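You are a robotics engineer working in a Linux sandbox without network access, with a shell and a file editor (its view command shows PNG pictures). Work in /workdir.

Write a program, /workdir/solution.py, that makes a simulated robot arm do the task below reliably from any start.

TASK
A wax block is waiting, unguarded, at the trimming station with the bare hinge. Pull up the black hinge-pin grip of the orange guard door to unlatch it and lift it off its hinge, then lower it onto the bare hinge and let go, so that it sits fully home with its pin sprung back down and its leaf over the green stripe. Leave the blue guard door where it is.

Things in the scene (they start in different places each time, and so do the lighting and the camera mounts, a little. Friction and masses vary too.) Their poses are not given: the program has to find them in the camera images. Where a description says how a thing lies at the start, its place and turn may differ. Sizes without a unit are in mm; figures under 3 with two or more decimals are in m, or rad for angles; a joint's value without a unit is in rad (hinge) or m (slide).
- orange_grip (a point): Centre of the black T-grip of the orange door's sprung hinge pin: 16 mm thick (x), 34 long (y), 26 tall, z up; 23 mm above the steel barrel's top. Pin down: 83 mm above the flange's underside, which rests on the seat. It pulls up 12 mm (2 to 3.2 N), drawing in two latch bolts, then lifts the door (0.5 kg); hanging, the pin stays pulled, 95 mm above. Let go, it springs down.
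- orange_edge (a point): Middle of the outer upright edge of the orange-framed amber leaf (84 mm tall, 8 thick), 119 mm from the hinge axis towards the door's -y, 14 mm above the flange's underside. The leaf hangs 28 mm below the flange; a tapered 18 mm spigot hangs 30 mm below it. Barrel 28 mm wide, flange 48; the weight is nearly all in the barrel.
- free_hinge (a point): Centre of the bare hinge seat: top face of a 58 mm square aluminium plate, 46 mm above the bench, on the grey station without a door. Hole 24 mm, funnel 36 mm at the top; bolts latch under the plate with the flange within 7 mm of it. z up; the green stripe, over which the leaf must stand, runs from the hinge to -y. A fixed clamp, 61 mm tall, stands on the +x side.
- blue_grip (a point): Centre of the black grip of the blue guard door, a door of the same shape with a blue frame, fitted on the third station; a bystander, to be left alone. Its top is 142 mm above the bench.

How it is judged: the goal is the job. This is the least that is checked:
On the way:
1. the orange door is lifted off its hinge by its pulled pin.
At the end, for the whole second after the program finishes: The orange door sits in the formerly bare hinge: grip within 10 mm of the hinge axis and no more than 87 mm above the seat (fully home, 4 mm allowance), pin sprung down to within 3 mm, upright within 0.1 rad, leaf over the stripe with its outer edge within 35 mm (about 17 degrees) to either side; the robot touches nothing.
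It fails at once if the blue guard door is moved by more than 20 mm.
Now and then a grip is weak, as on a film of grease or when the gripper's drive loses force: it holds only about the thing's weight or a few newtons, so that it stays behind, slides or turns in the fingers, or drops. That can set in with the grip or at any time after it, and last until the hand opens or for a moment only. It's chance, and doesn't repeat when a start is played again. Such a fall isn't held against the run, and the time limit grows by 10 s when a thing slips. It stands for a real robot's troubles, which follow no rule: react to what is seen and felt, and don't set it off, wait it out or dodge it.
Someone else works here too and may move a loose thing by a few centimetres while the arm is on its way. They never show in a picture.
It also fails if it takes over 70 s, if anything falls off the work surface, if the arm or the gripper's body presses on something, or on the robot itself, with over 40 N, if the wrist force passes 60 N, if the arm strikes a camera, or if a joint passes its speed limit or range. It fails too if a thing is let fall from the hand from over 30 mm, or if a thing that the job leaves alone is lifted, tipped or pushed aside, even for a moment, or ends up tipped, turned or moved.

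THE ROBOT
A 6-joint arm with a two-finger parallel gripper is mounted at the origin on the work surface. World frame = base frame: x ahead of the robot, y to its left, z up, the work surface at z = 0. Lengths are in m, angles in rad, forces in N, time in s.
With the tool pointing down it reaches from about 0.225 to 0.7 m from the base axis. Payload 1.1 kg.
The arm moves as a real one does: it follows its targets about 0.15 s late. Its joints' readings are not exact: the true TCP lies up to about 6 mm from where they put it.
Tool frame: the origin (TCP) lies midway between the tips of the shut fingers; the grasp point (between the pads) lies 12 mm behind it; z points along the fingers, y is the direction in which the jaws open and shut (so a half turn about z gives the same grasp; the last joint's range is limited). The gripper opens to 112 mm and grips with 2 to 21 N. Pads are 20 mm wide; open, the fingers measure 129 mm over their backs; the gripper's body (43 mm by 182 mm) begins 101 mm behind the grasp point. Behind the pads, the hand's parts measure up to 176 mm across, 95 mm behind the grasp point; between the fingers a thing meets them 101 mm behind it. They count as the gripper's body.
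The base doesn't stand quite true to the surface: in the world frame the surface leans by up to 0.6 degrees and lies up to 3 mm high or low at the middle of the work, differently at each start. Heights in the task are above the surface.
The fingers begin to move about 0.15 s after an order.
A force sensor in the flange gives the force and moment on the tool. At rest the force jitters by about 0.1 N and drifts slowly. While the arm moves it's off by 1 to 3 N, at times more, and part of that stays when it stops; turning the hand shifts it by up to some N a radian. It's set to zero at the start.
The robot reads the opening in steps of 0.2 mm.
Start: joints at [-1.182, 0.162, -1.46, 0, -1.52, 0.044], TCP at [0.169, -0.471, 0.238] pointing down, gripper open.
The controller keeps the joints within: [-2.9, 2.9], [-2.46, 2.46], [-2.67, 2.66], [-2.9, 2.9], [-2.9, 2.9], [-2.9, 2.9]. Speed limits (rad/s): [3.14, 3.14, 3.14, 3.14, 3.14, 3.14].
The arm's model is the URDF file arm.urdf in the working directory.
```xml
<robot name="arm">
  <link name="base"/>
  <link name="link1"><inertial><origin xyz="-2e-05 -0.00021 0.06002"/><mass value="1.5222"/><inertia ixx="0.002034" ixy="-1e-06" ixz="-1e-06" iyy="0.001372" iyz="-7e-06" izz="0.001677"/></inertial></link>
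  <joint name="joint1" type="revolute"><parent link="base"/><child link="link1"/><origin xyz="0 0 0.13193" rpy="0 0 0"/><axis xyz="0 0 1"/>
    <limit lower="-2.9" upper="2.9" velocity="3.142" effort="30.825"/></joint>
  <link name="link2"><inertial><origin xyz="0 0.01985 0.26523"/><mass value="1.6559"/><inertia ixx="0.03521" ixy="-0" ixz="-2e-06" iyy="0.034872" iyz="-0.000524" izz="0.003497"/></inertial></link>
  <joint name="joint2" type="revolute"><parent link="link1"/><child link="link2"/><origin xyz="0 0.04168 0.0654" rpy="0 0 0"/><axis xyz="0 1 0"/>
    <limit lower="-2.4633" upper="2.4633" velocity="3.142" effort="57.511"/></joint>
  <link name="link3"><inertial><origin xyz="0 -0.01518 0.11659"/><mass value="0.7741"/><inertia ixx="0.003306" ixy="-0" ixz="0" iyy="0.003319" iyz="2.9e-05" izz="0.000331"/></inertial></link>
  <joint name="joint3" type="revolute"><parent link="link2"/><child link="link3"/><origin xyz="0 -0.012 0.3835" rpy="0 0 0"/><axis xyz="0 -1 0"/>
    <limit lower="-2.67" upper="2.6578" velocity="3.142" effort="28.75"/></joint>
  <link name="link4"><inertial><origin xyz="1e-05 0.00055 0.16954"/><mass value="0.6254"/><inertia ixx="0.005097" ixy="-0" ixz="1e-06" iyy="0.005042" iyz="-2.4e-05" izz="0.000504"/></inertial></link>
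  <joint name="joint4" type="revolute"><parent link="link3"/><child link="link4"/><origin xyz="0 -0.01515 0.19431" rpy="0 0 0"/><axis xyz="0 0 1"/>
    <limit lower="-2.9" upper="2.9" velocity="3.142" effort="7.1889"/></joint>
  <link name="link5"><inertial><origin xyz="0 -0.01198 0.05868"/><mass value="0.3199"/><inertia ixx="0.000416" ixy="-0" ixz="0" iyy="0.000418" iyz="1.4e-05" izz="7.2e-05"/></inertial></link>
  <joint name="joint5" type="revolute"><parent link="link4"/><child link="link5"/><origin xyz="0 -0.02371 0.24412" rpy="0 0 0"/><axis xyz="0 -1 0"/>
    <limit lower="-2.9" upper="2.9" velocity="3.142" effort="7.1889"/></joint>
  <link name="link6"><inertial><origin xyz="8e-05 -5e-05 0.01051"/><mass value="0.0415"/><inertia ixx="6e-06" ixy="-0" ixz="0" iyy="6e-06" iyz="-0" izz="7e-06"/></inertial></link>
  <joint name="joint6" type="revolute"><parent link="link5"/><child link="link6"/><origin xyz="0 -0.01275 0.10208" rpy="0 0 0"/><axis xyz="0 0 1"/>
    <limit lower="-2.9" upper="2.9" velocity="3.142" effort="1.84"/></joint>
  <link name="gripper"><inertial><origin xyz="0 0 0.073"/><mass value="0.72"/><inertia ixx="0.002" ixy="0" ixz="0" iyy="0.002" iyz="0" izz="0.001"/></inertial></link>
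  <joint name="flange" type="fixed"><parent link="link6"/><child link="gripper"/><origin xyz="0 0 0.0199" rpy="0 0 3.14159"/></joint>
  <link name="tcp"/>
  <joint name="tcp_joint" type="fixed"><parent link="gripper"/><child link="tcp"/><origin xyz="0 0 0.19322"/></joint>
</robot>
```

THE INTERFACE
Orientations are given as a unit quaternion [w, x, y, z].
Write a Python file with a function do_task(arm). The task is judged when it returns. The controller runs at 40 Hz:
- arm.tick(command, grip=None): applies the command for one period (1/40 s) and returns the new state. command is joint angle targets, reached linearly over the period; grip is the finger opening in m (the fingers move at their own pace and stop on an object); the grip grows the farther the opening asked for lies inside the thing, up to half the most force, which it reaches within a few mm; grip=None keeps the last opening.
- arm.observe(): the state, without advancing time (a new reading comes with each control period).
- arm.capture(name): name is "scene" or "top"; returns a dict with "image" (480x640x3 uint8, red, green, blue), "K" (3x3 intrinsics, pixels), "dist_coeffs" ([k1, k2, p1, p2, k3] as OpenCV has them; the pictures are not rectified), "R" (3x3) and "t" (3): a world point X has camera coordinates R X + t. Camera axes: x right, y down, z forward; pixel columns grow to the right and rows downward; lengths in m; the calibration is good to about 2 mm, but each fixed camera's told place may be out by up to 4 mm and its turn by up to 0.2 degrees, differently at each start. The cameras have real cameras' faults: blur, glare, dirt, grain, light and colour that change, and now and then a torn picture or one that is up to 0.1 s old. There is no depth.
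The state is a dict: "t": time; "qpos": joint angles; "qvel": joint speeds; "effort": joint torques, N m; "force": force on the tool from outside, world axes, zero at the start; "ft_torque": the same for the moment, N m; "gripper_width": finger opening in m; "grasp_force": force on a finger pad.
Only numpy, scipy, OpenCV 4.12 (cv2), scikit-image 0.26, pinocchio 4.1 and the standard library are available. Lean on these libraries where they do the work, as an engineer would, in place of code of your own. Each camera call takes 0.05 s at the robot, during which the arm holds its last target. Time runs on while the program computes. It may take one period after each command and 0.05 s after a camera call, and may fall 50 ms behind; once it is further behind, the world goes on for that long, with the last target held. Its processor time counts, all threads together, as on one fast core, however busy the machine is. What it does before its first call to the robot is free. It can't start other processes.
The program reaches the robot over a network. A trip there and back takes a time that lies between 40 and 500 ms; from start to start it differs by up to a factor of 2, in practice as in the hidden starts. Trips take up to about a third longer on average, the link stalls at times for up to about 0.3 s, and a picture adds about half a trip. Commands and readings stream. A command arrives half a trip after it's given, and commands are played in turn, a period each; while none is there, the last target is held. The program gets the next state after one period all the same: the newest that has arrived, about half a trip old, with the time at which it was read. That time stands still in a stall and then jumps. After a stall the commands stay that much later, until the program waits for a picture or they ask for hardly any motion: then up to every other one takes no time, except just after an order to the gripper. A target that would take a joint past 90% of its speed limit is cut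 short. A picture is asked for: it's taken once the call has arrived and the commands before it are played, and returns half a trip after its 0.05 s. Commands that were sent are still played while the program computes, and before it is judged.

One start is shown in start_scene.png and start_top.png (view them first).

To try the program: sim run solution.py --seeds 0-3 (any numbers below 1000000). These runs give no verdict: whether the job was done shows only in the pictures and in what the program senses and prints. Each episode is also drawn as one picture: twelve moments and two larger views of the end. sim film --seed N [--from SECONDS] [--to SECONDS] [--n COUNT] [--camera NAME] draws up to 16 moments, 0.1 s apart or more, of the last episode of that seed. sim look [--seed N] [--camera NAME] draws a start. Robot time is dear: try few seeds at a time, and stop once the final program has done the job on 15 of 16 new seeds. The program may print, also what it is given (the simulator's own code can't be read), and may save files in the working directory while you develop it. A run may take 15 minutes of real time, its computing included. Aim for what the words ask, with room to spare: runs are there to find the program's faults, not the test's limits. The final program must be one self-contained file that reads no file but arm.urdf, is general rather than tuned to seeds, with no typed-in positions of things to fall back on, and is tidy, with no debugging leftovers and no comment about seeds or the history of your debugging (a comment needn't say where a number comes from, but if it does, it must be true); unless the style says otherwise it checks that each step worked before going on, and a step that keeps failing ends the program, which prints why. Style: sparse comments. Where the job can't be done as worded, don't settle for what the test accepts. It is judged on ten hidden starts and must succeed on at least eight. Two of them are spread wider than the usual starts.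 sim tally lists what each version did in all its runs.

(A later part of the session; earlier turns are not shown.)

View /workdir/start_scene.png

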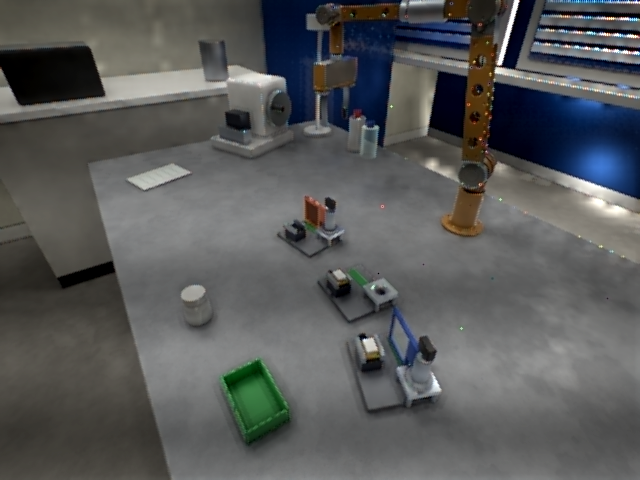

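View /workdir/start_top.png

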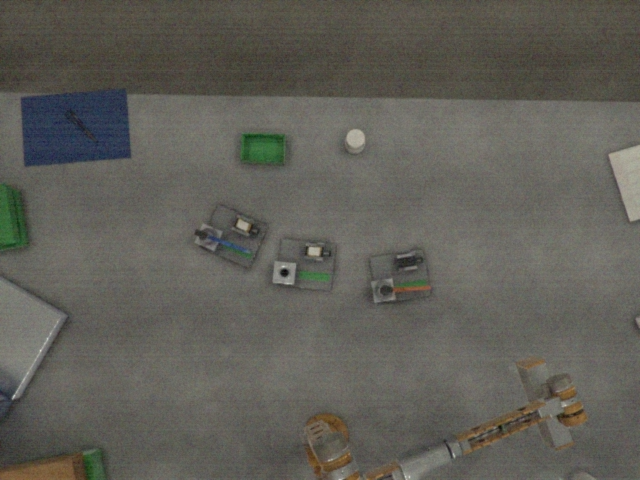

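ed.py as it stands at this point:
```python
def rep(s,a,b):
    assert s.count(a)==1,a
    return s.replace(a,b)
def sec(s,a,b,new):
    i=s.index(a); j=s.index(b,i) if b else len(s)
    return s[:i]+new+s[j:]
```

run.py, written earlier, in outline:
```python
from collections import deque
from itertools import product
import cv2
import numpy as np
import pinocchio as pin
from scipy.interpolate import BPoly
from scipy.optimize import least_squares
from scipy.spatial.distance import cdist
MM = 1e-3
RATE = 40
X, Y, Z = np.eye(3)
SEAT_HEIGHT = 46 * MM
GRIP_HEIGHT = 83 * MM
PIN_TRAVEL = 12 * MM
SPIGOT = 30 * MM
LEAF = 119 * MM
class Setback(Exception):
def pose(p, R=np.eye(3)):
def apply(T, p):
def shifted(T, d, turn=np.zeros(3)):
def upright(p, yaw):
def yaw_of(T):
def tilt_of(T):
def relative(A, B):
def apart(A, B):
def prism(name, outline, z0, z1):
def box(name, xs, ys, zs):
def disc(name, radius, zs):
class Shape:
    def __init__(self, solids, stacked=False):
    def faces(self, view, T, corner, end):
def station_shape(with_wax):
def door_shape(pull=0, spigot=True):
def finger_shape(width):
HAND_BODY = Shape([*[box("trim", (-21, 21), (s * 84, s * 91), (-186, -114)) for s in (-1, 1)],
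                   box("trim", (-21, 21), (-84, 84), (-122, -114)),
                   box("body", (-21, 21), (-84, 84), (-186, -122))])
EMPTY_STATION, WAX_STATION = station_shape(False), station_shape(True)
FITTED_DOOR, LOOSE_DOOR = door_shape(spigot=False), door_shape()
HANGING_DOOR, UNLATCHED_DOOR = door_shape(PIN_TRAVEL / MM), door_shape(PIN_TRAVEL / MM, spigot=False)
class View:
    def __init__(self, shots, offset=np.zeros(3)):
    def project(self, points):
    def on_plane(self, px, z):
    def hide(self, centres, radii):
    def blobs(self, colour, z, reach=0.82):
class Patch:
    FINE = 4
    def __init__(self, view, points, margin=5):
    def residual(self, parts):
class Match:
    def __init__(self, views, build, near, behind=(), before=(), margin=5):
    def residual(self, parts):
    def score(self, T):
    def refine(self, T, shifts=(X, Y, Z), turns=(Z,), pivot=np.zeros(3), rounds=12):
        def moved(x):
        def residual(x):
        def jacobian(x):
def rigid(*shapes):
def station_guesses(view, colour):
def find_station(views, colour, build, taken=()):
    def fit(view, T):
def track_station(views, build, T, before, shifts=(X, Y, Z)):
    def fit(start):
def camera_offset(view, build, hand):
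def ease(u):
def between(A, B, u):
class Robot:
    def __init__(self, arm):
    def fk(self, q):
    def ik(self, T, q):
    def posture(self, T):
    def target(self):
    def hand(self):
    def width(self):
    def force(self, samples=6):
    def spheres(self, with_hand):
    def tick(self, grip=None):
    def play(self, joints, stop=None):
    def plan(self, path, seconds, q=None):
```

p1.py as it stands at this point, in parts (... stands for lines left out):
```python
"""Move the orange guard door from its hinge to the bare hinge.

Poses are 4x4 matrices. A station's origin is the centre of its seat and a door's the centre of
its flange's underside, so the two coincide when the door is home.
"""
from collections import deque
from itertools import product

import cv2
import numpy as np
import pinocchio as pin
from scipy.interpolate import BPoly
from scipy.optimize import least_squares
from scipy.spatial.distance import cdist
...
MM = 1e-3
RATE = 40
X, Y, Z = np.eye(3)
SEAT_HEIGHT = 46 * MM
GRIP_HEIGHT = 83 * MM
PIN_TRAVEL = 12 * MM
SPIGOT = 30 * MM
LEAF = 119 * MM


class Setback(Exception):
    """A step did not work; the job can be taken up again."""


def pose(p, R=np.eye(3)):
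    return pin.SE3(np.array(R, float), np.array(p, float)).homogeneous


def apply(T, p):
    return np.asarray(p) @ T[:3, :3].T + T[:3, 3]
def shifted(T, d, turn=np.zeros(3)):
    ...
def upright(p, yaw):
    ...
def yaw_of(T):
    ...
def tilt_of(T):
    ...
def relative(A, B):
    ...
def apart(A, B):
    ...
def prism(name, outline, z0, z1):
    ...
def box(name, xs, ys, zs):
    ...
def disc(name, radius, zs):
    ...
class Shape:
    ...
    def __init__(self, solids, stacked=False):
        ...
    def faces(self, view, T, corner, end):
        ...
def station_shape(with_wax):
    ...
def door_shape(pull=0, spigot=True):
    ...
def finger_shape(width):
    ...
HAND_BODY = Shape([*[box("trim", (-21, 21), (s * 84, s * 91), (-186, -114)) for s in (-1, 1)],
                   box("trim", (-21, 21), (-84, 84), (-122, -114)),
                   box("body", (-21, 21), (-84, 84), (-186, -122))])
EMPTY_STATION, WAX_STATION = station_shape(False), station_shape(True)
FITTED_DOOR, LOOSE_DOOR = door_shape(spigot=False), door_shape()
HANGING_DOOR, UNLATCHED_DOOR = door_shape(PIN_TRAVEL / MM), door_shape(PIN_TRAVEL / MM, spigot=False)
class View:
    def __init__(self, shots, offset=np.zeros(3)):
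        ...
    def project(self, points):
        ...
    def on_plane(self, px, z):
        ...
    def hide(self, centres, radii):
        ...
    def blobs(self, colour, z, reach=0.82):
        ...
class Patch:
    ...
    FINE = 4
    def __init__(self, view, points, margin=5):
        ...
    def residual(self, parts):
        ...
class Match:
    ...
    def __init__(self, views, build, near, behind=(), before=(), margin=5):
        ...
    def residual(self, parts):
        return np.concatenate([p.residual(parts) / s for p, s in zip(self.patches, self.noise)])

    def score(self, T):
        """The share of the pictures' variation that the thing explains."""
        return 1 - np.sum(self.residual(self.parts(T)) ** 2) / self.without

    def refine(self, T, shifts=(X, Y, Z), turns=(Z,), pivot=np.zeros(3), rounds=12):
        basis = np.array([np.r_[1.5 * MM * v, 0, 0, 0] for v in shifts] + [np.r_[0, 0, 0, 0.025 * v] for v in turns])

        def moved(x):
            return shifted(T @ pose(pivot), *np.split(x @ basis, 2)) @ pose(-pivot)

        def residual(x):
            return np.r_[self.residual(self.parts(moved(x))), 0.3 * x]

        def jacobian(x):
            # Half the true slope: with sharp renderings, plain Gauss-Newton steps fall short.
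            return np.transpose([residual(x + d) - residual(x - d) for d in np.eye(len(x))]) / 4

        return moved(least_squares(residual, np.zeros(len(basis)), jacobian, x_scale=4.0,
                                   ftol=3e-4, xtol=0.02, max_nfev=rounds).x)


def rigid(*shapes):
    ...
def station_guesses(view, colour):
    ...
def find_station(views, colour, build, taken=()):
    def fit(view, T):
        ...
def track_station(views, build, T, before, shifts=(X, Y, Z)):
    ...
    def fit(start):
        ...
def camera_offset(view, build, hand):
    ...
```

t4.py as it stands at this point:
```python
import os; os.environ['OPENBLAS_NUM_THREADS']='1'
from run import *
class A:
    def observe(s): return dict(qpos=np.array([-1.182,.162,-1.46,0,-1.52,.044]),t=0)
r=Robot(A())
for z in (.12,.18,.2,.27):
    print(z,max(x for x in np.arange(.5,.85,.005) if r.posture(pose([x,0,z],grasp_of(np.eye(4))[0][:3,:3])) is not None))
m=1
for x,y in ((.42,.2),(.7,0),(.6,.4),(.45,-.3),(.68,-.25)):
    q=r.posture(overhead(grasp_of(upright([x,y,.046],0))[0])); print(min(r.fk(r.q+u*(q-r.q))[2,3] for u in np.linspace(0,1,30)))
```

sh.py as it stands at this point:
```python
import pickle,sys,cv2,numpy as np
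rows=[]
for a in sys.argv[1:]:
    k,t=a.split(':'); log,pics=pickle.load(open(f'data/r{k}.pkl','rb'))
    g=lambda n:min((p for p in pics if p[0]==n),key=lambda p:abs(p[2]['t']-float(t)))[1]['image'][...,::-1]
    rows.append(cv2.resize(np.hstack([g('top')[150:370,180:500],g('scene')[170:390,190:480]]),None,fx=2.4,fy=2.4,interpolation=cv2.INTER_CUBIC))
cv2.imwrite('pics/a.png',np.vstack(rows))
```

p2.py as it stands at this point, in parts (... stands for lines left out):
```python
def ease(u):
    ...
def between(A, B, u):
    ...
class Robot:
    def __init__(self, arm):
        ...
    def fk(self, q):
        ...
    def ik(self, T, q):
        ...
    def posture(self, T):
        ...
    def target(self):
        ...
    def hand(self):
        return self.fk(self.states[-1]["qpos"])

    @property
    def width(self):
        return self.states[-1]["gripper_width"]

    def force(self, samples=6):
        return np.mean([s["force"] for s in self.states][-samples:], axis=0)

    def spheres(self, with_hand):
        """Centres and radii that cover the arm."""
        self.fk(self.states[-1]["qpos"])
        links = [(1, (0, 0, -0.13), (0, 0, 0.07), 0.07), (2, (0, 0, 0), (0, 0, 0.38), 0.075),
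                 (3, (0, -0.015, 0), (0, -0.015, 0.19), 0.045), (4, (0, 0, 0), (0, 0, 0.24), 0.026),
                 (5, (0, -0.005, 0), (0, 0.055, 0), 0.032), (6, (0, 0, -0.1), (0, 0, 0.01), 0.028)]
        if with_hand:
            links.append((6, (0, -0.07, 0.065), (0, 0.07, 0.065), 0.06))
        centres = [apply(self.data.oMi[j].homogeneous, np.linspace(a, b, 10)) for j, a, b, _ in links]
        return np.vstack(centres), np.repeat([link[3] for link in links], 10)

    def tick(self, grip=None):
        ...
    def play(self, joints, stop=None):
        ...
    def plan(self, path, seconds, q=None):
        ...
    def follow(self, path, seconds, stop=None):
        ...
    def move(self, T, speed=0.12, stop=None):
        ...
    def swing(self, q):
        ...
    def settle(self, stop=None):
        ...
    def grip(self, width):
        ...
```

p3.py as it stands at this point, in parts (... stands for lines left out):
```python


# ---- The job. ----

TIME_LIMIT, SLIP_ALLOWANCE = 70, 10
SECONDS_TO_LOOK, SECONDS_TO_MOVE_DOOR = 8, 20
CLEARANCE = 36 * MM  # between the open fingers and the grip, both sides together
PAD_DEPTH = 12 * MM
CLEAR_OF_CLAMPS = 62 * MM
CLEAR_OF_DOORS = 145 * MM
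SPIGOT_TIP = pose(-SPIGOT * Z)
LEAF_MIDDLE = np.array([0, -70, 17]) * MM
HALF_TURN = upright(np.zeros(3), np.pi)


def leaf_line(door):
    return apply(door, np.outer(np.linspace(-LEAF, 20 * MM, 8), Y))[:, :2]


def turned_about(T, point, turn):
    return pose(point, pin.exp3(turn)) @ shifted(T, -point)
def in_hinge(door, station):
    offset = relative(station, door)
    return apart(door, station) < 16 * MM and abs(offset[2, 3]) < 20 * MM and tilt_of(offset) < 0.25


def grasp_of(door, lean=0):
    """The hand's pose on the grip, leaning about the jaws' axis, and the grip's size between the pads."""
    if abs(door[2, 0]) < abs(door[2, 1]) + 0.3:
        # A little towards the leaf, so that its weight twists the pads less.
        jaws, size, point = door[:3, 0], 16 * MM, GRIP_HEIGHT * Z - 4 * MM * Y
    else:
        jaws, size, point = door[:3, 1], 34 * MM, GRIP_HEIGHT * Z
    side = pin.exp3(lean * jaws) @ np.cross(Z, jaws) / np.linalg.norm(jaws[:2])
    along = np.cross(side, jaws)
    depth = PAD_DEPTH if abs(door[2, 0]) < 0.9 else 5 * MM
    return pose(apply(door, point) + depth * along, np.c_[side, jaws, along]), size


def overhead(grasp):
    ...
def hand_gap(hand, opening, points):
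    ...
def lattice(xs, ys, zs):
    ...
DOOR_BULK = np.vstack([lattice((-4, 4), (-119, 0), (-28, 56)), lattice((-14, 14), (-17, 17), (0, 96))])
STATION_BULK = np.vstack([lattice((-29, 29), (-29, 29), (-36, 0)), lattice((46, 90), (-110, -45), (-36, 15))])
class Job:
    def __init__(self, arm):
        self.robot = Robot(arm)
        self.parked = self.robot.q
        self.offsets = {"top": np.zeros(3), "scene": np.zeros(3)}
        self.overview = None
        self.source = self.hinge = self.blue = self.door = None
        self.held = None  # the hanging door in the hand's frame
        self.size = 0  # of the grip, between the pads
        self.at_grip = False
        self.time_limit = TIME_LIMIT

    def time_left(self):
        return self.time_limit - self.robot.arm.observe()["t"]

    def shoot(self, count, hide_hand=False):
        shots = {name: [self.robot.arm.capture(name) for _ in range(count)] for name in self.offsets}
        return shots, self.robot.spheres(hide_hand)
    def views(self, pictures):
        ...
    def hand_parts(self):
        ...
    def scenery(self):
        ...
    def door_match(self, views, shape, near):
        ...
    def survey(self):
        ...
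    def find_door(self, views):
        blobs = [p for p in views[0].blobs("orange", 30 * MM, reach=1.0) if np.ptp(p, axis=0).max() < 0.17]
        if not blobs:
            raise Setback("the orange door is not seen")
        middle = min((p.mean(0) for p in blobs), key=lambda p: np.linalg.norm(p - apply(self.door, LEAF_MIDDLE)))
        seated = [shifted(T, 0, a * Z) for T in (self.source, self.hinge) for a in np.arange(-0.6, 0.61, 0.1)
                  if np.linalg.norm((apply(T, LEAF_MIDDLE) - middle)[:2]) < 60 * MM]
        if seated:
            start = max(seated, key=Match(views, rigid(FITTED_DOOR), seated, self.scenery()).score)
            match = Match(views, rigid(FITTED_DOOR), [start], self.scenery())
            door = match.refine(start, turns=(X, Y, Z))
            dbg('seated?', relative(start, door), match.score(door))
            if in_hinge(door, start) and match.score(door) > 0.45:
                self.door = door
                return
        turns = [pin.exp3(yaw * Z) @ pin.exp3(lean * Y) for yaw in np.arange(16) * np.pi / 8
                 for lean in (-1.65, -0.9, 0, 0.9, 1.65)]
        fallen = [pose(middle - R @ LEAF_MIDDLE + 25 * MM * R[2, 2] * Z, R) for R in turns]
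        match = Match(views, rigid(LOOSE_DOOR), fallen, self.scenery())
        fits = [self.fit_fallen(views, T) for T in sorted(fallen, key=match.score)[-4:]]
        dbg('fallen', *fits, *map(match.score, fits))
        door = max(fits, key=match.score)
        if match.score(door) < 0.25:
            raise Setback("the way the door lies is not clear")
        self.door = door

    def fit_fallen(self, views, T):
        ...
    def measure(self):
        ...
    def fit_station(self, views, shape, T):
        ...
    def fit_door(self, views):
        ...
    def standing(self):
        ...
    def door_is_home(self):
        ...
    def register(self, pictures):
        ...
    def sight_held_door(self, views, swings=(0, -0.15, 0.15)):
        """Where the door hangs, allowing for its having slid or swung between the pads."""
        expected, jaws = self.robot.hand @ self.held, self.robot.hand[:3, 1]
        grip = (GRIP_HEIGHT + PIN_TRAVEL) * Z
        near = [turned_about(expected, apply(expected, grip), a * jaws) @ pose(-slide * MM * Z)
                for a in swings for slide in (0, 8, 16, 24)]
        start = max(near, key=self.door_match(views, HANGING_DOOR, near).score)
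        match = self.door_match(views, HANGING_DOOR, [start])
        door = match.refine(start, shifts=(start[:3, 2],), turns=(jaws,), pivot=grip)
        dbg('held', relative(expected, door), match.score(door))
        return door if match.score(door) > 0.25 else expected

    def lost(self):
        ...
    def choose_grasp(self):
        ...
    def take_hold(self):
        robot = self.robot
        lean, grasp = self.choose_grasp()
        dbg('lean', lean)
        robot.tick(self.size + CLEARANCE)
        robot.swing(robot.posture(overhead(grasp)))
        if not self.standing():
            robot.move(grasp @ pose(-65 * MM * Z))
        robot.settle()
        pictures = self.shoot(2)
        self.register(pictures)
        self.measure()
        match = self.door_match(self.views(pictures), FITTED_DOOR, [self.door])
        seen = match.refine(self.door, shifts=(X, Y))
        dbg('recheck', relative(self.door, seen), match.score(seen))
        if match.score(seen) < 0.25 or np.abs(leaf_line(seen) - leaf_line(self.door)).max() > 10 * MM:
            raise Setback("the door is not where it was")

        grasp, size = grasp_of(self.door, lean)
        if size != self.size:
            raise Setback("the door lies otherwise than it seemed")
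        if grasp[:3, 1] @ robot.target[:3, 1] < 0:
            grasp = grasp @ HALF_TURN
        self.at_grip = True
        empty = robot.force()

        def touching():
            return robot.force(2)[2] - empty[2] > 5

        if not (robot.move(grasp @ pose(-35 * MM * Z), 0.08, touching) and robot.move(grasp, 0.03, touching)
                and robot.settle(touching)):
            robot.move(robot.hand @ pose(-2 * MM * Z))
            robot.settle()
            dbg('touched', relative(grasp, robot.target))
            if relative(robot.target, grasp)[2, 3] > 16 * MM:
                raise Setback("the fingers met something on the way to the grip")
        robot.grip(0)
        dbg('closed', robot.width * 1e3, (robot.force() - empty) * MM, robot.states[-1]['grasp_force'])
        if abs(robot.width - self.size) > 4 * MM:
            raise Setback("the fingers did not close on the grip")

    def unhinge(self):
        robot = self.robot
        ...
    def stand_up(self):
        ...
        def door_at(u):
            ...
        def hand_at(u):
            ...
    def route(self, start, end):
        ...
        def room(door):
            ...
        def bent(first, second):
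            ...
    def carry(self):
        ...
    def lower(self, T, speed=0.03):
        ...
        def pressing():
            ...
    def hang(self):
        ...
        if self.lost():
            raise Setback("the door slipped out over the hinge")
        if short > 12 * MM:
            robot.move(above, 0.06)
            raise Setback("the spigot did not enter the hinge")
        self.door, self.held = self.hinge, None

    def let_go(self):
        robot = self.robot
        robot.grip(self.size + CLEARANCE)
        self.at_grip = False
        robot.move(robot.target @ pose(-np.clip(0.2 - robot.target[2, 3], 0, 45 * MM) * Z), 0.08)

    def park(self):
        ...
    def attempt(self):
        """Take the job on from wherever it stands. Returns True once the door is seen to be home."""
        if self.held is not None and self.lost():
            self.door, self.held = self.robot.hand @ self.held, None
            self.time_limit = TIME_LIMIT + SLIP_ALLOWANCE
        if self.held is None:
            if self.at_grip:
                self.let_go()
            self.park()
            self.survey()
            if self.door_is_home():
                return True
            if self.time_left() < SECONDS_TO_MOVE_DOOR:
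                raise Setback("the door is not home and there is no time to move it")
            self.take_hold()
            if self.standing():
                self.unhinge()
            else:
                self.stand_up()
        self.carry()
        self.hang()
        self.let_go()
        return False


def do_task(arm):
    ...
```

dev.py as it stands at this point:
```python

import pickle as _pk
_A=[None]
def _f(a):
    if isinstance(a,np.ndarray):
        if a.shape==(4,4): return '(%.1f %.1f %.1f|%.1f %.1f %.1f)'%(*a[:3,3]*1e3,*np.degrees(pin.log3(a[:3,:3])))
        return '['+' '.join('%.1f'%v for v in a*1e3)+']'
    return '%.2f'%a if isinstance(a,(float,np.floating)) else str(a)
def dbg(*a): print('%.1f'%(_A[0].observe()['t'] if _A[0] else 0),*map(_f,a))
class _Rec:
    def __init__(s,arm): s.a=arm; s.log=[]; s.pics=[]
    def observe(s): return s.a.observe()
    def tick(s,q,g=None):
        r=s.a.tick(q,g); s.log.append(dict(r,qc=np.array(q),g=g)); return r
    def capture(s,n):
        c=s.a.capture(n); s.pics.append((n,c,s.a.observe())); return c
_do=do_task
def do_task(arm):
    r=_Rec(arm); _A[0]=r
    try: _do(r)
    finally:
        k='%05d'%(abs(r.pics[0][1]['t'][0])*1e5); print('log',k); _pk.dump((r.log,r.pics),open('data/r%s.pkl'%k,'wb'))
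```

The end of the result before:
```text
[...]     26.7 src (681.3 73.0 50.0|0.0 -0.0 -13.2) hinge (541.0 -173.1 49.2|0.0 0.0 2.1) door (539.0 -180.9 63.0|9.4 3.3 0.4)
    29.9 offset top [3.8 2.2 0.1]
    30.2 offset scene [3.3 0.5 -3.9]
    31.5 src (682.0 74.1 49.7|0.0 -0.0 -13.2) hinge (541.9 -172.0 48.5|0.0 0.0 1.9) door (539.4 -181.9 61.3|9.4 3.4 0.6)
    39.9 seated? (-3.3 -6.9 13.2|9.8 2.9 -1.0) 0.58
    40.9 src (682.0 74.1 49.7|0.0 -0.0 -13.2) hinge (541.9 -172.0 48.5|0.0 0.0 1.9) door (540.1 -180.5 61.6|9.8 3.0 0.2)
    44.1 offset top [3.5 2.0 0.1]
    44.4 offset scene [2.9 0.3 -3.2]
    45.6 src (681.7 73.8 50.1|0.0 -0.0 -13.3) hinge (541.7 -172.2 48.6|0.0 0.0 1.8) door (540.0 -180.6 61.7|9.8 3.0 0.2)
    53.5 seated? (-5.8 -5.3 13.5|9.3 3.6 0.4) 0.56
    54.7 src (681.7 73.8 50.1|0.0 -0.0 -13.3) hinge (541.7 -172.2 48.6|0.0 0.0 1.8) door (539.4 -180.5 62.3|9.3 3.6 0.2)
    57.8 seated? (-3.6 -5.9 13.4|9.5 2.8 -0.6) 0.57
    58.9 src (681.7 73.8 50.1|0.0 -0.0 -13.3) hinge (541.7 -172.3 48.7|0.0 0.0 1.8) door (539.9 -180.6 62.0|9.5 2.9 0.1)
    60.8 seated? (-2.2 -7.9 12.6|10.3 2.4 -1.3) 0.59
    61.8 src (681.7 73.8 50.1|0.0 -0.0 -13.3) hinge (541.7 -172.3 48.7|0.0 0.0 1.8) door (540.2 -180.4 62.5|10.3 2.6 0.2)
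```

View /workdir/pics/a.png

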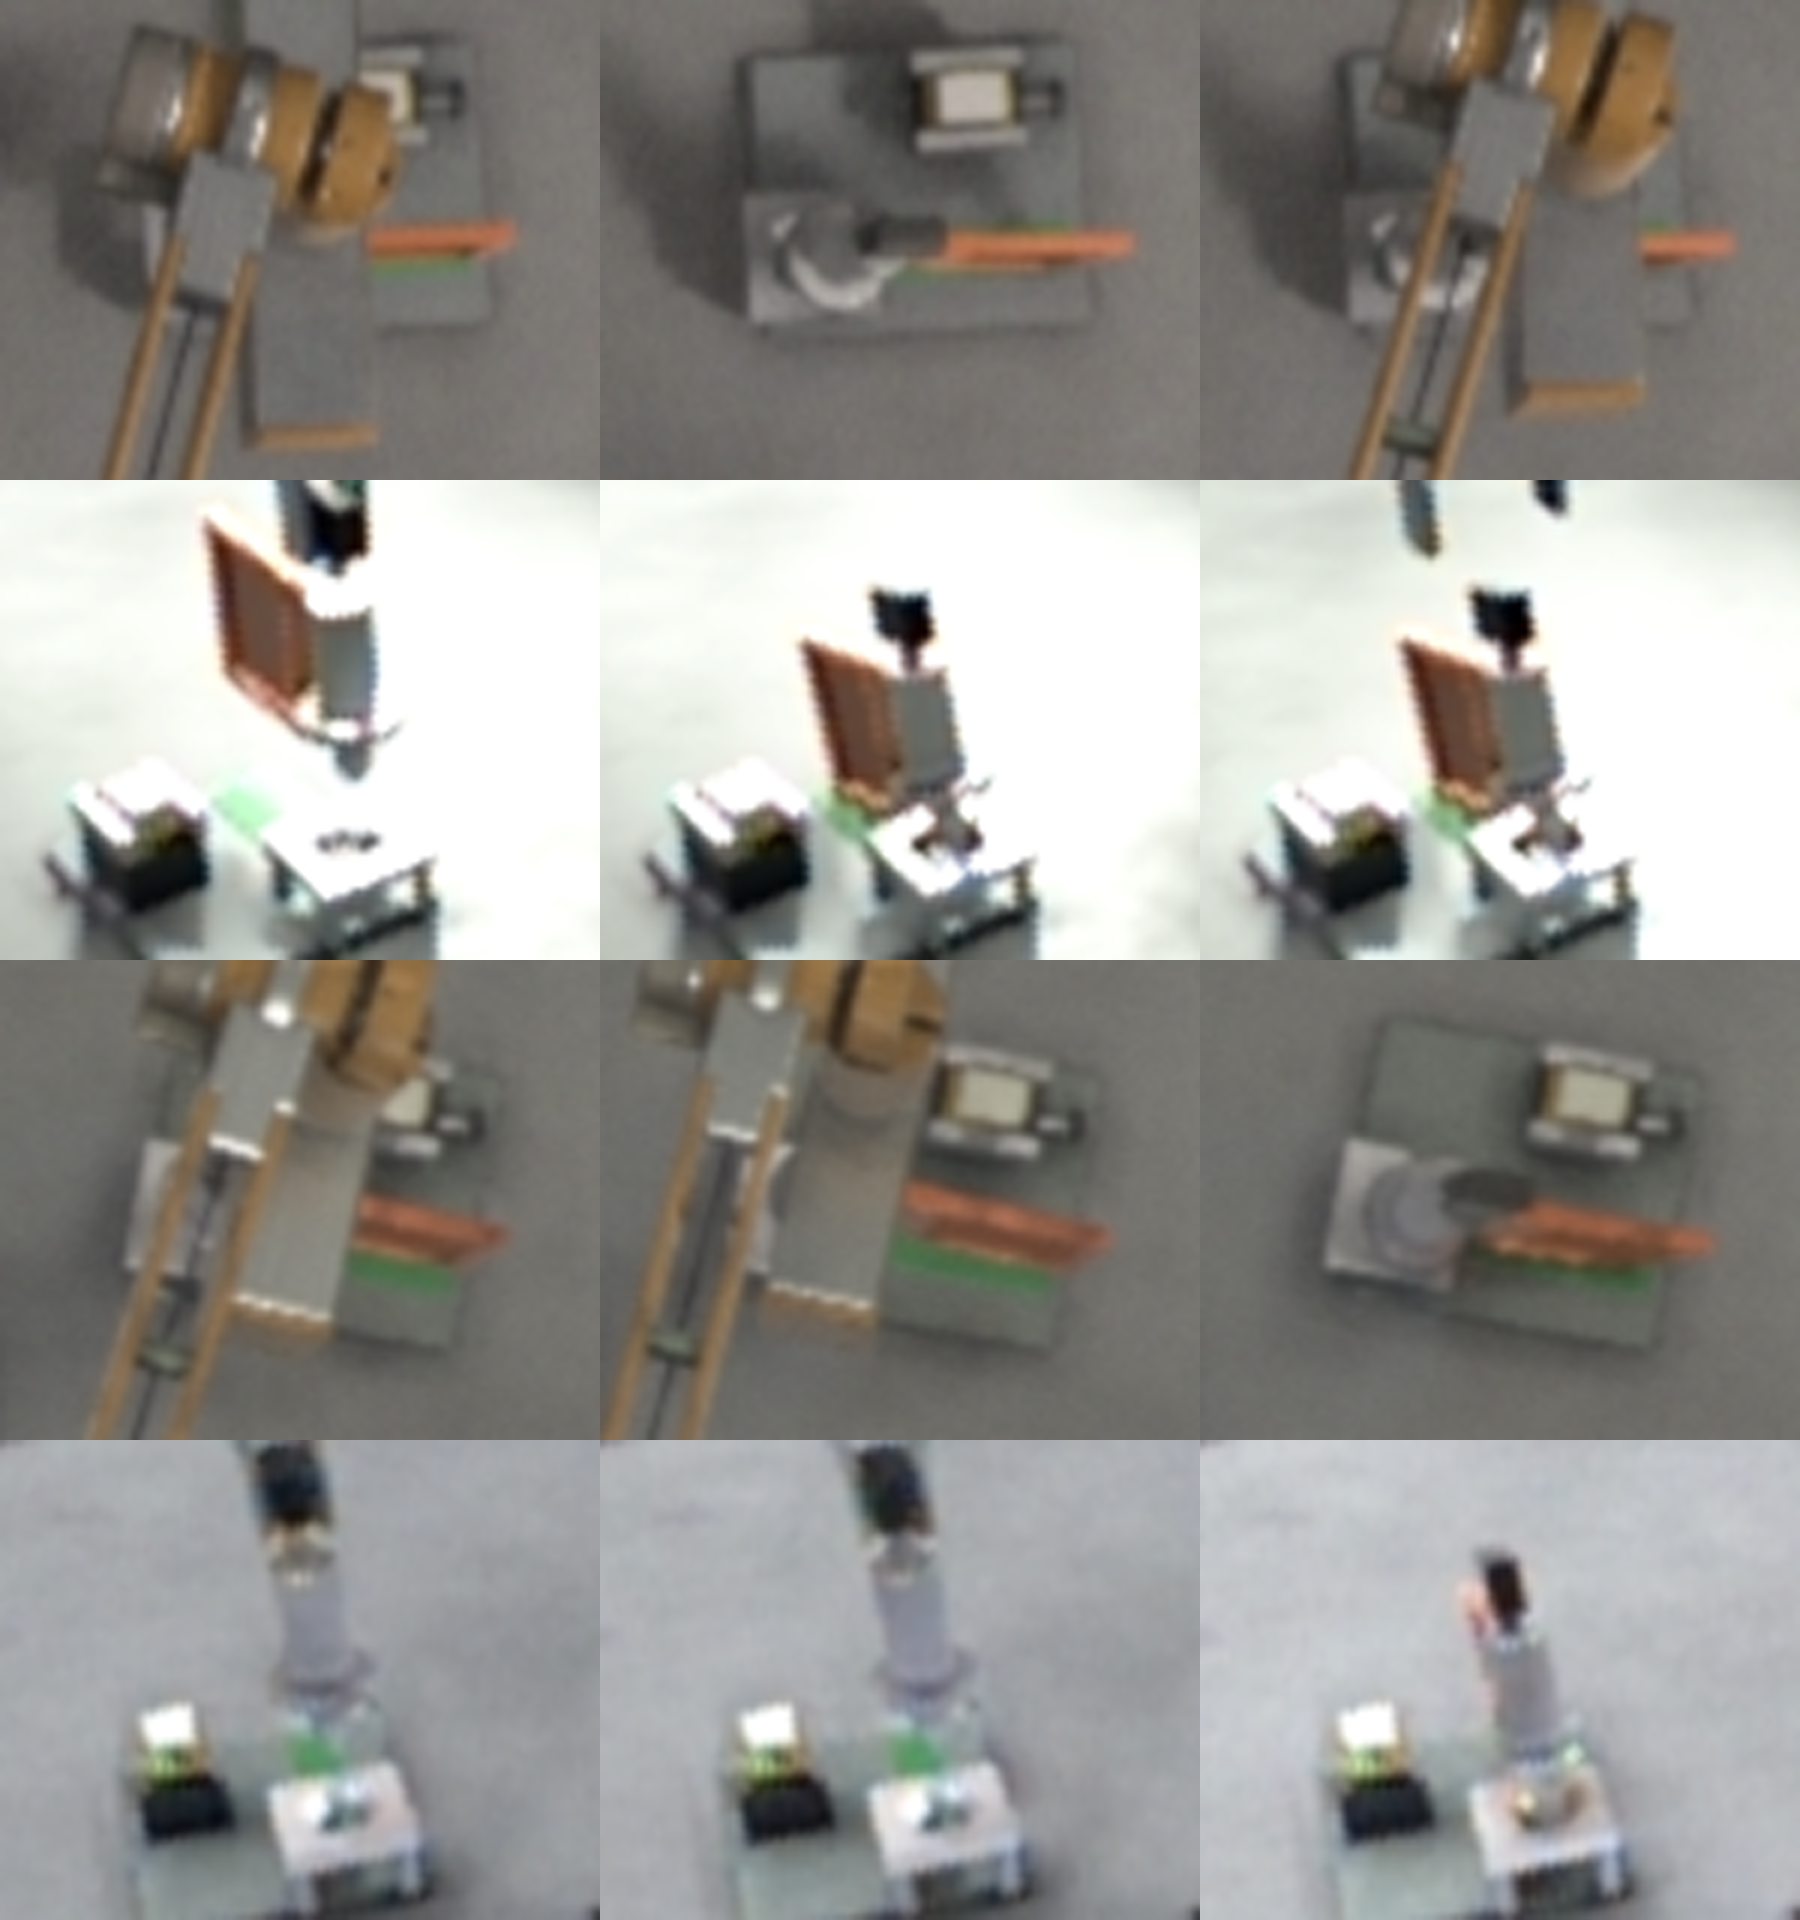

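```bash
cd /workdir; python3 - <<'E'
from ed import *
s=open('p1.py').read()
s=rep(s,'pivot=np.zeros(3), rounds=12):','pivot=np.zeros(3), tether=0.3, rounds=12):\n        """The best pose near T. The tether holds back shifts that the pictures leave open."""')
s=rep(s,'''        def moved(x):''','''        prior = np.r_[np.full(len(shifts), tether), np.full(len(turns), 0.3)]

        def moved(x):''').replace('for v in turns])\n\n        prior','for v in turns])\n        prior')
s=rep(s,'0.3 * x]','prior * x]')
open('p1.py','w').write(s)
E
cat p1.py p2.py p3.py dev.py > run.py
cat > t9.py <<'E'
import os; os.environ['OPENBLAS_NUM_THREADS']='1'
import run
from run import *
from run import _f
run.dbg=lambda *a:0
import pickle,sys
from multiprocessing import Pool
class A:
    def observe(s): return s.s
    def capture(s,n):
        p=s.p.pop(0); assert p[0]==n; s.s=p[2]; s.j.robot.states.append(p[2]); return p[1]
def go(k):
    log,pics=pickle.load(open(f'data/r{k}.pkl','rb')); a=A(); a.p=pics; a.s=pics[0][2]; j=a.j=Job(a); r=j.robot
    j.survey(); P=j.shoot(2); j.register(P); j.measure()
    i=[i for i,s in enumerate(log) if s['g']==0][0]
    j.held=relative(r.fk(log[i]['qc']),j.door@pose(-PIN_TRAVEL*Z)); j.shoot(1); tl=a.s['t']; V=j.views(j.shoot(1)); th=a.s['t']
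    mean=lambda L,n:np.mean([s[n] for s in L],0)
    L=[s for s in log if tl+.9<s['t']<tl+1.2]; dM=(mean(L,'ft_torque')-mean(log[i-6:i],'ft_torque'))@j.door[:3,:3]
    exp=r.hand@j.held; out=[k,'M %.2f'%dM[0]]
    for w in (4,10):
        d=j.door_match(V,HANGING_DOOR,[exp]).refine(exp,turns=(r.hand[:3,1],),pivot=.095*Z,tether=w)
        be=[(FITTED_DOOR,j.blue),(HANGING_DOOR,d),*j.hand_parts()(r.hand)]
        h=Match(V,rigid(WAX_STATION),[j.hinge],before=be).refine(j.hinge,shifts=(X,Y),turns=(),tether=w)
        e=relative(exp@SPIGOT_TIP,d@SPIGOT_TIP); hh=relative(j.hinge,h)[:2,3]
        out+=['| tip',_f(e[:3,3]),'%.1f'%np.degrees(e[2,1]),'h',_f(hh),'E',_f(e[:2,3]-hh)]
    L=[s for s in log if th<s['t']<th+3.5]; z=np.array([(r.fk(s['qpos'])@j.held)[2,3]-j.hinge[2,3] for s in L])*1e3
    n=np.argmin(z); b=[s for s,q in zip(L[:n],z) if 34<q<44]; c=[s for s,q in zip(L[:n],z) if 7<q<22 and s['force'][2]-mean(b,'force')[2]<4]
    m=(mean(c,'ft_torque')-mean(b,'ft_torque'))@j.hinge[:3,:3]
    out+=['| F %.1f %.1f %.1f'%(-m[1]/.3,m[0]/.3,mean(c,'force')[2]-mean(b,'force')[2])]
    return ' '.join(out)
for l in Pool(4).map(go,'00524 02274 02747 03448 00547 03495 00491 00295 03342 00117 01856 00639 02546 02329'.split()): print(l)
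E
python3 t9.py
```

```text
00524 M 0.04 | tip [-2.5 2.2 2.0] 1.6 h [0.2 -3.8] E [-2.7 6.0] | tip [-1.9 2.2 1.4] 1.1 h [0.4 -2.7] E [-2.3 4.8] | F 0.4 -0.2 0.1
02274 M 0.04 | tip [-0.5 3.2 -0.2] 2.0 h [-0.2 0.2] E [-0.3 3.0] | tip [-0.2 3.4 0.3] 1.8 h [-0.2 0.2] E [-0.0 3.2] | F 0.0 0.0 -0.1
02747 M 0.06 | tip [-1.1 1.9 2.3] 0.3 h [0.1 -0.6] E [-1.3 2.5] | tip [-1.2 1.4 1.9] 0.3 h [0.1 -0.6] E [-1.3 2.0] | F -0.0 0.0 -0.0
03448 M 0.04 | tip [-2.5 1.0 1.7] 1.0 h [-0.5 -0.5] E [-2.1 1.6] | tip [-2.1 0.7 1.3] 0.7 h [-0.3 -0.4] E [-1.8 1.0] | F -0.0 -0.0 0.0
00547 M 0.06 | tip [-1.9 -0.9 -0.1] 0.7 h [-0.0 -0.1] E [-1.8 -0.8] | tip [-1.3 -0.4 0.5] 0.2 h [-0.1 -0.1] E [-1.3 -0.3] | F 0.0 -0.0 -0.3
03495 M 0.03 | tip [-2.9 2.7 -0.8] 0.8 h [-0.0 0.0] E [-2.9 2.7] | tip [-2.3 2.5 0.2] 0.3 h [-0.0 0.0] E [-2.3 2.5] | F 0.3 0.0 -0.2
00491 M 0.04 | tip [-1.3 8.4 3.4] 5.0 h [0.1 -0.5] E [-1.5 8.8] | tip [-1.3 8.4 2.4] 4.7 h [0.1 -0.4] E [-1.5 8.8] | F -0.1 -0.3 1.9
00295 M 0.02 | tip [-2.8 1.9 -1.4] 1.1 h [0.7 -0.8] E [-3.5 2.6] | tip [-2.8 2.5 -0.6] 1.2 h [0.6 -0.6] E [-3.4 3.2] | F 0.7 -0.4 -0.0
03342 M 0.04 | tip [-3.4 4.4 1.0] 0.6 h [0.7 -1.9] E [-4.1 6.3] | tip [-3.2 4.3 0.9] 1.5 h [0.8 -1.4] E [-4.0 5.7] | F 0.8 -0.6 2.0
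00117 M 0.05 | tip [1.3 0.3 -0.1] 1.3 h [-0.0 -0.0] E [1.3 0.3] | tip [1.4 0.2 -0.4] 1.0 h [-0.0 -0.0] E [1.4 0.2] | F 0.0 0.0 -0.2
01856 M 0.05 | tip [0.4 -5.4 0.6] -0.2 h [0.3 -0.8] E [0.1 -4.6] | tip [0.7 -5.7 -0.1] -1.1 h [0.3 -0.8] E [0.4 -4.9] | F -0.0 0.9 0.2
00639 M 0.05 | tip [-1.7 4.5 0.9] 1.2 h [0.4 -1.8] E [-2.2 6.3] | tip [-1.5 4.5 0.1] 2.0 h [0.4 -1.5] E [-2.0 6.0] | F 0.2 -0.1 0.3
02546 M 0.05 | tip [2.4 -4.2 -1.9] -1.0 h [-0.1 -0.6] E [2.5 -3.6] | tip [2.6 -3.5 -1.3] -0.8 h [-0.1 -0.6] E [2.6 -2.9] | F -0.0 -0.0 -0.2
02329 M 0.04 | tip [-0.6 1.0 1.7] 0.9 h [-0.0 -0.7] E [-0.6 1.8] | tip [-0.6 1.1 1.2] 0.8 h [-0.1 -0.7] E [-0.4 1.8] | F 0.7 0.4 -0.1
```

```bash
cd /workdir; python3 - <<'E'
from ed import *
s=open('p1.py').read()
s=rep(s,'import deque','import Counter, deque')
s=rep(s,'def pose(p,','''class OutOfTime(Exception):
    """The next step cannot be finished within the time limit."""


def pose(p,''')
open('p1.py','w').write(s)
s=open('p2.py').read()
s=rep(s,'    def spheres','''    def wrench(self, samples=6):
        return np.mean([np.r_[s["force"], s["ft_torque"]] for s in self.states][-samples:], axis=0)

    def spheres''')
s=sec(s,'    def force(','    def wrench','')
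open('p2.py','w').write(s)
s=open('p3.py').read()
s=s.replace('robot.force(','robot.wrench(')
s=rep(s,'''        # A little towards the leaf, so that its weight twists the pads less.
        jaws, size, point = door[:3, 0], 16 * MM, GRIP_HEIGHT * Z - 4 * MM * Y''','''        # Towards the leaf, nearly over the centre of mass.
        jaws, size, point = door[:3, 0], 16 * MM, GRIP_HEIGHT * Z - 8 * MM * Y''')
s=rep(s,'''    side = pin.exp3(lean * jaws) @ np.cross(Z, jaws) / np.linalg.norm(jaws[:2])
''','''    side = pin.exp3(lean * jaws) @ unit(np.cross(door[:3, 2] if tilt_of(door) < 0.4 else Z, jaws))
''')
s=rep(s,'def leaf_line','''def unit(v):
    return v / (np.linalg.norm(v) + 1e-12)


def leaf_line''')
s=rep(s,'abs(offset[2, 3]) < 20 * MM and tilt_of(offset) < 0.25','-12 * MM < offset[2, 3] < 28 * MM and tilt_of(offset) < 0.4')
s=rep(s,'''        seated = [shifted(T, 0, a * Z) for T in (self.source, self.hinge) for a in np.arange(-0.6, 0.61, 0.1)
                  if''','''        seated = [shifted(T, 0, a * Z) @ rest for T in (self.source, self.hinge)
                  for a in np.arange(-0.6, 0.61, 0.12) for rest in (np.eye(4), ON_ITS_BOLTS)
                  if''')
s=rep(s,'if in_hinge(door, start) and match.score(door) > 0.45:','if any(in_hinge(door, T) for T in (self.source, self.hinge)) and match.score(door) > 0.42:')
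s=rep(s,'HALF_TURN = ','ON_ITS_BOLTS = pose(np.array([0, -6, 18]) * MM, pin.exp3(0.22 * X))\nHALF_TURN = ')
s=rep(s,'''        door = match.refine(start, shifts=(start[:3, 2],), turns=(jaws,), pivot=grip)
''','''        door = match.refine(start, turns=(jaws,), pivot=grip, tether=5)
''')
s=rep(s,'''        robot.grip(0)
''','''        robot.grip(0)
        if robot.width > self.size + 6 * MM and self.standing():  # the tips have caught the barrel
            robot.grip(self.size + CLEARANCE)
            robot.move(robot.target @ pose(-7 * MM * Z))
            self.door = self.door @ pose(7 * MM * Z)
            robot.grip(0)
''')
s=sec(s,'    def hang','    def let_go','''    def aim(self):
        """Sight the door over the hinge; returns the hand's pose with the door home."""
        robot = self.robot
        for may_straighten in (True, False):
            views = self.views(self.shoot(1))
            door = self.sight_held_door(views)
            self.held = relative(robot.hand, door)
            if tilt_of(door) < 0.11 or not may_straighten:
                break
            self.carry()
        before = [(FITTED_DOOR, self.blue), (HANGING_DOOR, door), *self.hand_parts()(robot.hand)]
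        score, hinge = track_station(views, rigid(WAX_STATION), self.hinge, before, shifts=(X, Y))
        dbg('hinge', relative(self.hinge, hinge), score)
        if score > 0.35:
            self.hinge = hinge
        # A slight tilt is kept: the door would only swing back, and the seat straightens it.
        home = pose(self.hinge[:3, 3] + self.nudge, pin.exp3(yaw_of(relative(door, self.hinge)) * Z) @ door[:3, :3])
        return home @ np.linalg.inv(self.held)

    def feel_for_hole(self, hanging):
        """Stir the caught spigot in the funnel; returns the direction in which it is pushed and sinks."""
        robot = self.robot
        centre = shifted(robot.target, 7 * MM * Z)
        lever = (centre @ self.held @ SPIGOT_TIP)[:3, 3] - apply(centre, -FLANGE * Z)
        felt = []

        def circle(u):
            radius = 6 * MM * min(1, 12 * u, 12 * (1 - u))
            return shifted(centre, radius * pin.exp3(4.4 * np.pi * u * Z)[:, 0])

        def note():
            felt.append(np.r_[robot.hand[:3, 3], robot.wrench(1) - hanging])
            return self.lost()

        robot.move(centre)
        robot.settle()
        robot.follow(circle, 2.2, note)
        place, force, moment = np.split(np.array(felt), 3, axis=1)
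        # The moment gives the sideways push with less noise than the force does.
        push = np.cross(moment.mean(0) - np.cross(lever, force[:, 2].mean() * Z), Z) / lever[2]
        downhill = -(force[:, 2:] * (place - place.mean(0))).mean(0) / (3 * MM)
        dbg('felt', push * MM * 10, downhill * MM * 10, force[:, 2].mean())
        return unit((push + downhill) * (1, 1, 0))

    def hang(self):
        robot = self.robot
        home = self.aim()
        axis = (home @ self.held)[:3, 2]
        hanging = robot.wrench()
        robot.move(shifted(home, (SPIGOT + 14 * MM) * axis), 0.035, self.lost)
        relief = self.lower(shifted(home, -10 * MM * axis))
        if relief < 1.5 and not self.lost():
            self.lower(shifted(home, -17 * MM * axis))
        short = robot.hand[2, 3] - home[2, 3]
        dbg('lowered', short * 1e3, relief, robot.width * 1e3)
        if self.lost():
            raise Setback("the door slipped out over the hinge")
        if short > -2 * MM:
            self.nudge = self.nudge + 5 * MM * self.feel_for_hole(hanging)
            robot.move(shifted(home, (SPIGOT + 14 * MM) * axis), 0.06)
            raise Setback("the spigot caught in the funnel")
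        self.door, self.held = self.hinge, None

''')
s=rep(s,'        self.at_grip = False\n        self.time','        self.at_grip = False\n        self.nudge = np.zeros(3)  # correction of the aim, found by touch\n        self.time')
s=rep(s,'PAD_DEPTH = 12 * MM\n','PAD_DEPTH, FLANGE = 12 * MM, 193 * MM  # behind the TCP\n')
s=sec(s,'    def time_left','    def shoot','''    def need(self, seconds, purpose):
        if self.robot.arm.observe()["t"] + seconds > self.time_limit:
            raise OutOfTime(f"no time is left to {purpose}")

''')
s=rep(s,'SECONDS_TO_LOOK, SECONDS_TO_MOVE_DOOR = 8, 20\n','')
s=rep(s,'            self.park()\n','            self.need(12, "check where the door is")\n            self.park()\n')
s=sec(s,'            if self.time_left() <','            self.take_hold','            self.need(18, "move the door, which is not home")\n')
s=rep(s,'        self.carry()\n        self.hang','        self.need(6, "hang the door")\n        self.carry()\n        self.hang')
s=sec(s,'def do_task',None,'''def do_task(arm):
    job = Job(arm)
    outcomes = Counter()
    while max(outcomes.values(), default=0) < 4:
        try:
            if job.attempt():
                print("Done: the orange door is home on the bare hinge.")
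                return
            outcomes["the door does not stay home"] += 1
        except Setback as setback:
            print(f"Setback: {setback}.")
            outcomes[str(setback)] += 1
        except OutOfTime as why:
            print(f"Stopping: {why}.")
            return
    print(f"Stopping: again and again, {outcomes.most_common(1)[0][0]}.")
''')
open('p3.py','w').write(s)
E
cat > miss.py <<'E'

_aim=Job.aim
def _a(self):
    a=int(apart(self.source,self.blue)*100)*1.0
    if not hasattr(self,'_e'): self._e=.010*np.array([np.cos(a),np.sin(a),0])
    dbg('INJECT',self._e,'nudge',self.nudge)
    return shifted(_aim(self),self._e)
Job.aim=_a
E
cat p1.py p2.py p3.py dev.py > run.py; cat run.py miss.py > runm.py
(sim run run.py --seeds 205-205; sim run run.py --seeds 207-207; sim run runm.py --seeds 208-211) > o1.txt; grep -vE "drawn|perched|offset|lean 0|route|printed|seated\?| src |recheck|gap" o1.txt | cut -c1-170
```

```text
seed 205: ran (35.0 s, 5.67 s of it while the program computed)
  peaks (forces smoothed over 0.04 s; joint_speed as a share of its limit): {'wrist_N': 5.03, 'joint_speed': 0.67}
    13.4 closed 15.92 [0.1 0.7 0.3 0.1 0.0 -0.0] 10.47
    16.2 held (-0.7 0.2 -0.3|0.9 0.0 -0.0) 0.51
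    22.7 held (-1.2 6.9 2.2|5.5 0.0 -0.0) 0.70
    22.9 hinge (0.9 -0.0 0.0|0.0 -0.0 -0.9) 0.73
    26.0 lowered -9.10 2.01 15.92
    33.5 final (-0.7 -0.7 0.0|0.0 -0.0 -2.2) 1.09
    Done: the orange door is home on the bare hinge.
    log 00491
1 run
seed 207: ran (28.84 s, 5.69 s of it while the program computed)
  peaks (forces smoothed over 0.04 s; joint_speed as a share of its limit): {'wrist_N': 6.31, 'joint_speed': 0.66}
    10.9 closed 15.92 [0.8 0.1 0.9 0.0 -0.0 0.0] 10.49
    13.3 held (-2.1 0.4 0.2|0.5 0.0 -0.0) 0.69
    17.4 held (-2.5 4.8 0.2|0.7 0.0 -0.0) 0.75
    17.5 hinge (0.3 -1.9 0.0|0.0 0.0 0.3) 0.57
    20.9 lowered -13.77 0.87 15.92
    27.4 final (0.8 0.1 0.0|0.0 -0.0 -1.4) 1.13
    Done: the orange door is home on the bare hinge.
    log 03342
1 run
seed 208: ran (42.59 s, 6.95 s of it while the program computed)
  peaks (forces smoothed over 0.04 s; joint_speed as a share of its limit): {'wrist_N': 18.1, 'joint_speed': 0.5}
    12.0 closed 16.12 [-0.1 -0.4 1.1 0.0 -0.0 0.0] 10.43
    14.7 held (-0.5 0.3 1.8|1.4 -0.0 -0.0) 0.71
    18.1 INJECT [-8.3 -5.6 0.0] nudge [0.0 0.0 0.0]
    19.6 held (0.3 -2.5 0.4|0.9 -0.0 -0.0) 0.69
    19.8 hinge (-0.6 -1.3 0.0|0.0 0.0 0.5) 0.69
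    22.9 lowered 19.84 2.97 15.92
    25.9 felt [9.2 0.0 -0.0] [2.9 1.1 -0.1] 1.08
    Setback: the spigot caught in the funnel.
    27.6 INJECT [-8.3 -5.6 0.0] nudge [5.0 0.5 0.0]
    29.1 held (0.1 4.8 2.0|2.9 -0.0 -0.0) 0.70
    29.3 hinge (0.0 -0.0 0.0|0.0 -0.0 -0.0) 0.70
    33.0 lowered -6.56 10.92 15.92
    41.1 final (-0.4 -0.3 0.0|0.0 -0.0 -3.5) 1.19
    Done: the orange door is home on the bare hinge.
    log 05502
seed 209: ran (59.78 s, 8.81 s of it while the program computed)
  peaks (forces smoothed over 0.04 s; joint_speed as a share of its limit): {'wrist_N': 17.51, 'joint_speed': 0.65}
    12.5 closed 15.92 [1.1 0.4 0.0 -0.0 -0.1 0.0] 10.45
    15.3 held (-1.6 3.7 2.9|2.9 -0.0 -0.0) 0.66
    18.5 INJECT [8.3 5.5 0.0] nudge [0.0 0.0 0.0]
    19.8 held (-0.7 0.8 0.1|1.0 -0.0 -0.0) 0.67
    20.0 hinge (3.3 -0.2 0.0|0.0 -0.0 -2.9) 0.52
    23.2 lowered 13.79 4.58 15.92
    26.2 felt [-2.3 -0.9 0.0] [-0.2 -0.5 0.0] 2.25
    Setback: the spigot caught in the funnel.
    28.3 INJECT [8.3 5.5 0.0] nudge [-4.3 -2.6 0.0]
    29.6 held (0.9 -0.1 0.5|0.4 -0.0 -0.0) 0.66
    29.7 hinge (0.0 0.0 0.0|0.0 -0.0 -0.0) 0.54
    32.5 lowered -9.20 2.57 15.92
    39.7 final (-1.1 1.8 0.0|0.0 0.0 1.5) 1.00
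    48.0 closed 15.92 [0.2 0.2 1.6 -0.1 -0.1 0.0] 10.49
    50.6 held (-0.5 0.8 0.7|1.4 0.0 -0.0) 0.66
    52.3 INJECT [8.3 5.5 0.0] nudge [-4.3 -2.6 0.0]
    53.7 held (-0.4 0.7 -1.5|0.8 0.0 -0.0) 0.66
    53.8 hinge (2.3 -1.7 0.0|0.0 -0.0 -1.1) 0.53
    56.6 lowered -9.57 2.75 16.12
    Stopping: no time is left to check where the door is.
    log 00748
seed 210: ran (65.67 s, 7.69 s of it while the program computed)
  peaks (forces smoothed over 0.04 s; joint_speed as a share of its limit): {'wrist_N': 24.13, 'joint_speed': 0.39}
    15.2 closed 15.92 [-0.2 0.1 1.0 -0.0 -0.0 -0.0] 10.48
    18.1 held (-2.1 0.0 -2.1|-0.5 0.0 0.0) 0.84
    21.6 INJECT [8.5 -5.2 0.0] nudge [0.0 0.0 0.0]
    23.0 held (-2.3 1.0 -0.7|1.5 -0.0 -0.0) 0.75
    23.1 hinge (0.5 -1.4 0.0|0.0 -0.0 -0.3) 0.53
    28.4 lowered 7.43 1.36 16.32
    31.4 felt [-19.6 -8.6 0.0] [-0.2 -0.4 -0.0] 1.15
    Setback: the spigot caught in the funnel.
    33.5 INJECT [8.5 -5.2 0.0] nudge [-4.6 -2.1 0.0]
    34.9 held (-0.4 9.0 3.8|6.0 -0.0 -0.0) 0.75
    35.0 hinge (-0.0 -0.0 0.0|0.0 -0.0 -0.0) 0.53
    40.6 lowered 6.98 0.67 16.12
    43.7 felt [-7.5 -1.8 0.0] [-0.3 0.9 -0.0] 1.16
    Setback: the spigot caught in the funnel.
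    45.9 INJECT [8.5 -5.2 0.0] nudge [-9.5 -2.7 0.0]
    47.2 held (2.2 14.2 4.5|9.1 -0.0 -0.0) 0.75
    50.0 held (-2.5 0.3 -0.7|-0.9 0.0 0.0) 0.74
    50.1 hinge (0.1 0.9 0.0|0.0 -0.0 -0.6) 0.53
    53.1 lowered 18.44 6.66 15.92
    56.3 felt [-0.4 3.8 -0.0] [-0.4 1.5 -0.3] 0.23
    Setback: the spigot caught in the funnel.
    58.0 INJECT [8.5 -5.2 0.0] nudge [-10.3 2.3 0.0]
    59.3 held (0.3 6.3 -0.4|3.8 -0.0 -0.0) 0.74
    59.4 hinge (-0.3 -0.2 0.0|0.0 0.0 0.5) 0.55
    62.5 lowered -8.91 2.63 15.92
    Stopping: no time is left to check where the door is.
    log 02647
seed 211: ran (41.99 s, 8.55 s of it while the program computed)
  peaks (forces smoothed over 0.04 s; joint_speed as a share of its limit): {'wrist_N': 15.99, 'joint_speed': 0.63}
    11.3 closed 16.32 [1.8 -0.5 1.2 -0.2 -0.5 0.0] 10.26
    13.6 held (-4.8 5.2 2.1|1.9 0.0 -0.0) 0.54
    18.3 INJECT [2.7 9.6 0.0] nudge [0.0 0.0 0.0]
    19.6 held (-2.4 -3.9 4.8|1.0 0.0 -0.0) 0.69
    20.2 hinge (-0.1 2.1 0.0|0.0 -0.0 -0.4) 0.60
    23.1 lowered 21.30 4.75 15.92
    26.2 felt [-0.0 -4.3 0.0] [-0.8 -0.1 -0.1] 1.16
    Setback: the spigot caught in the funnel.
    28.0 INJECT [2.7 9.6 0.0] nudge [-0.9 -4.9 0.0]
    29.1 held (-3.3 4.2 1.0|3.0 0.0 -0.0) 0.65
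    29.4 hinge (-0.0 0.0 0.0|0.0 0.0 0.0) 0.60
    32.1 lowered -7.08 4.34 15.92
    40.5 final (0.6 3.6 0.0|0.0 -0.0 -0.3) 1.12
    Done: the orange door is home on the bare hinge.
    log 02936
4 run
```

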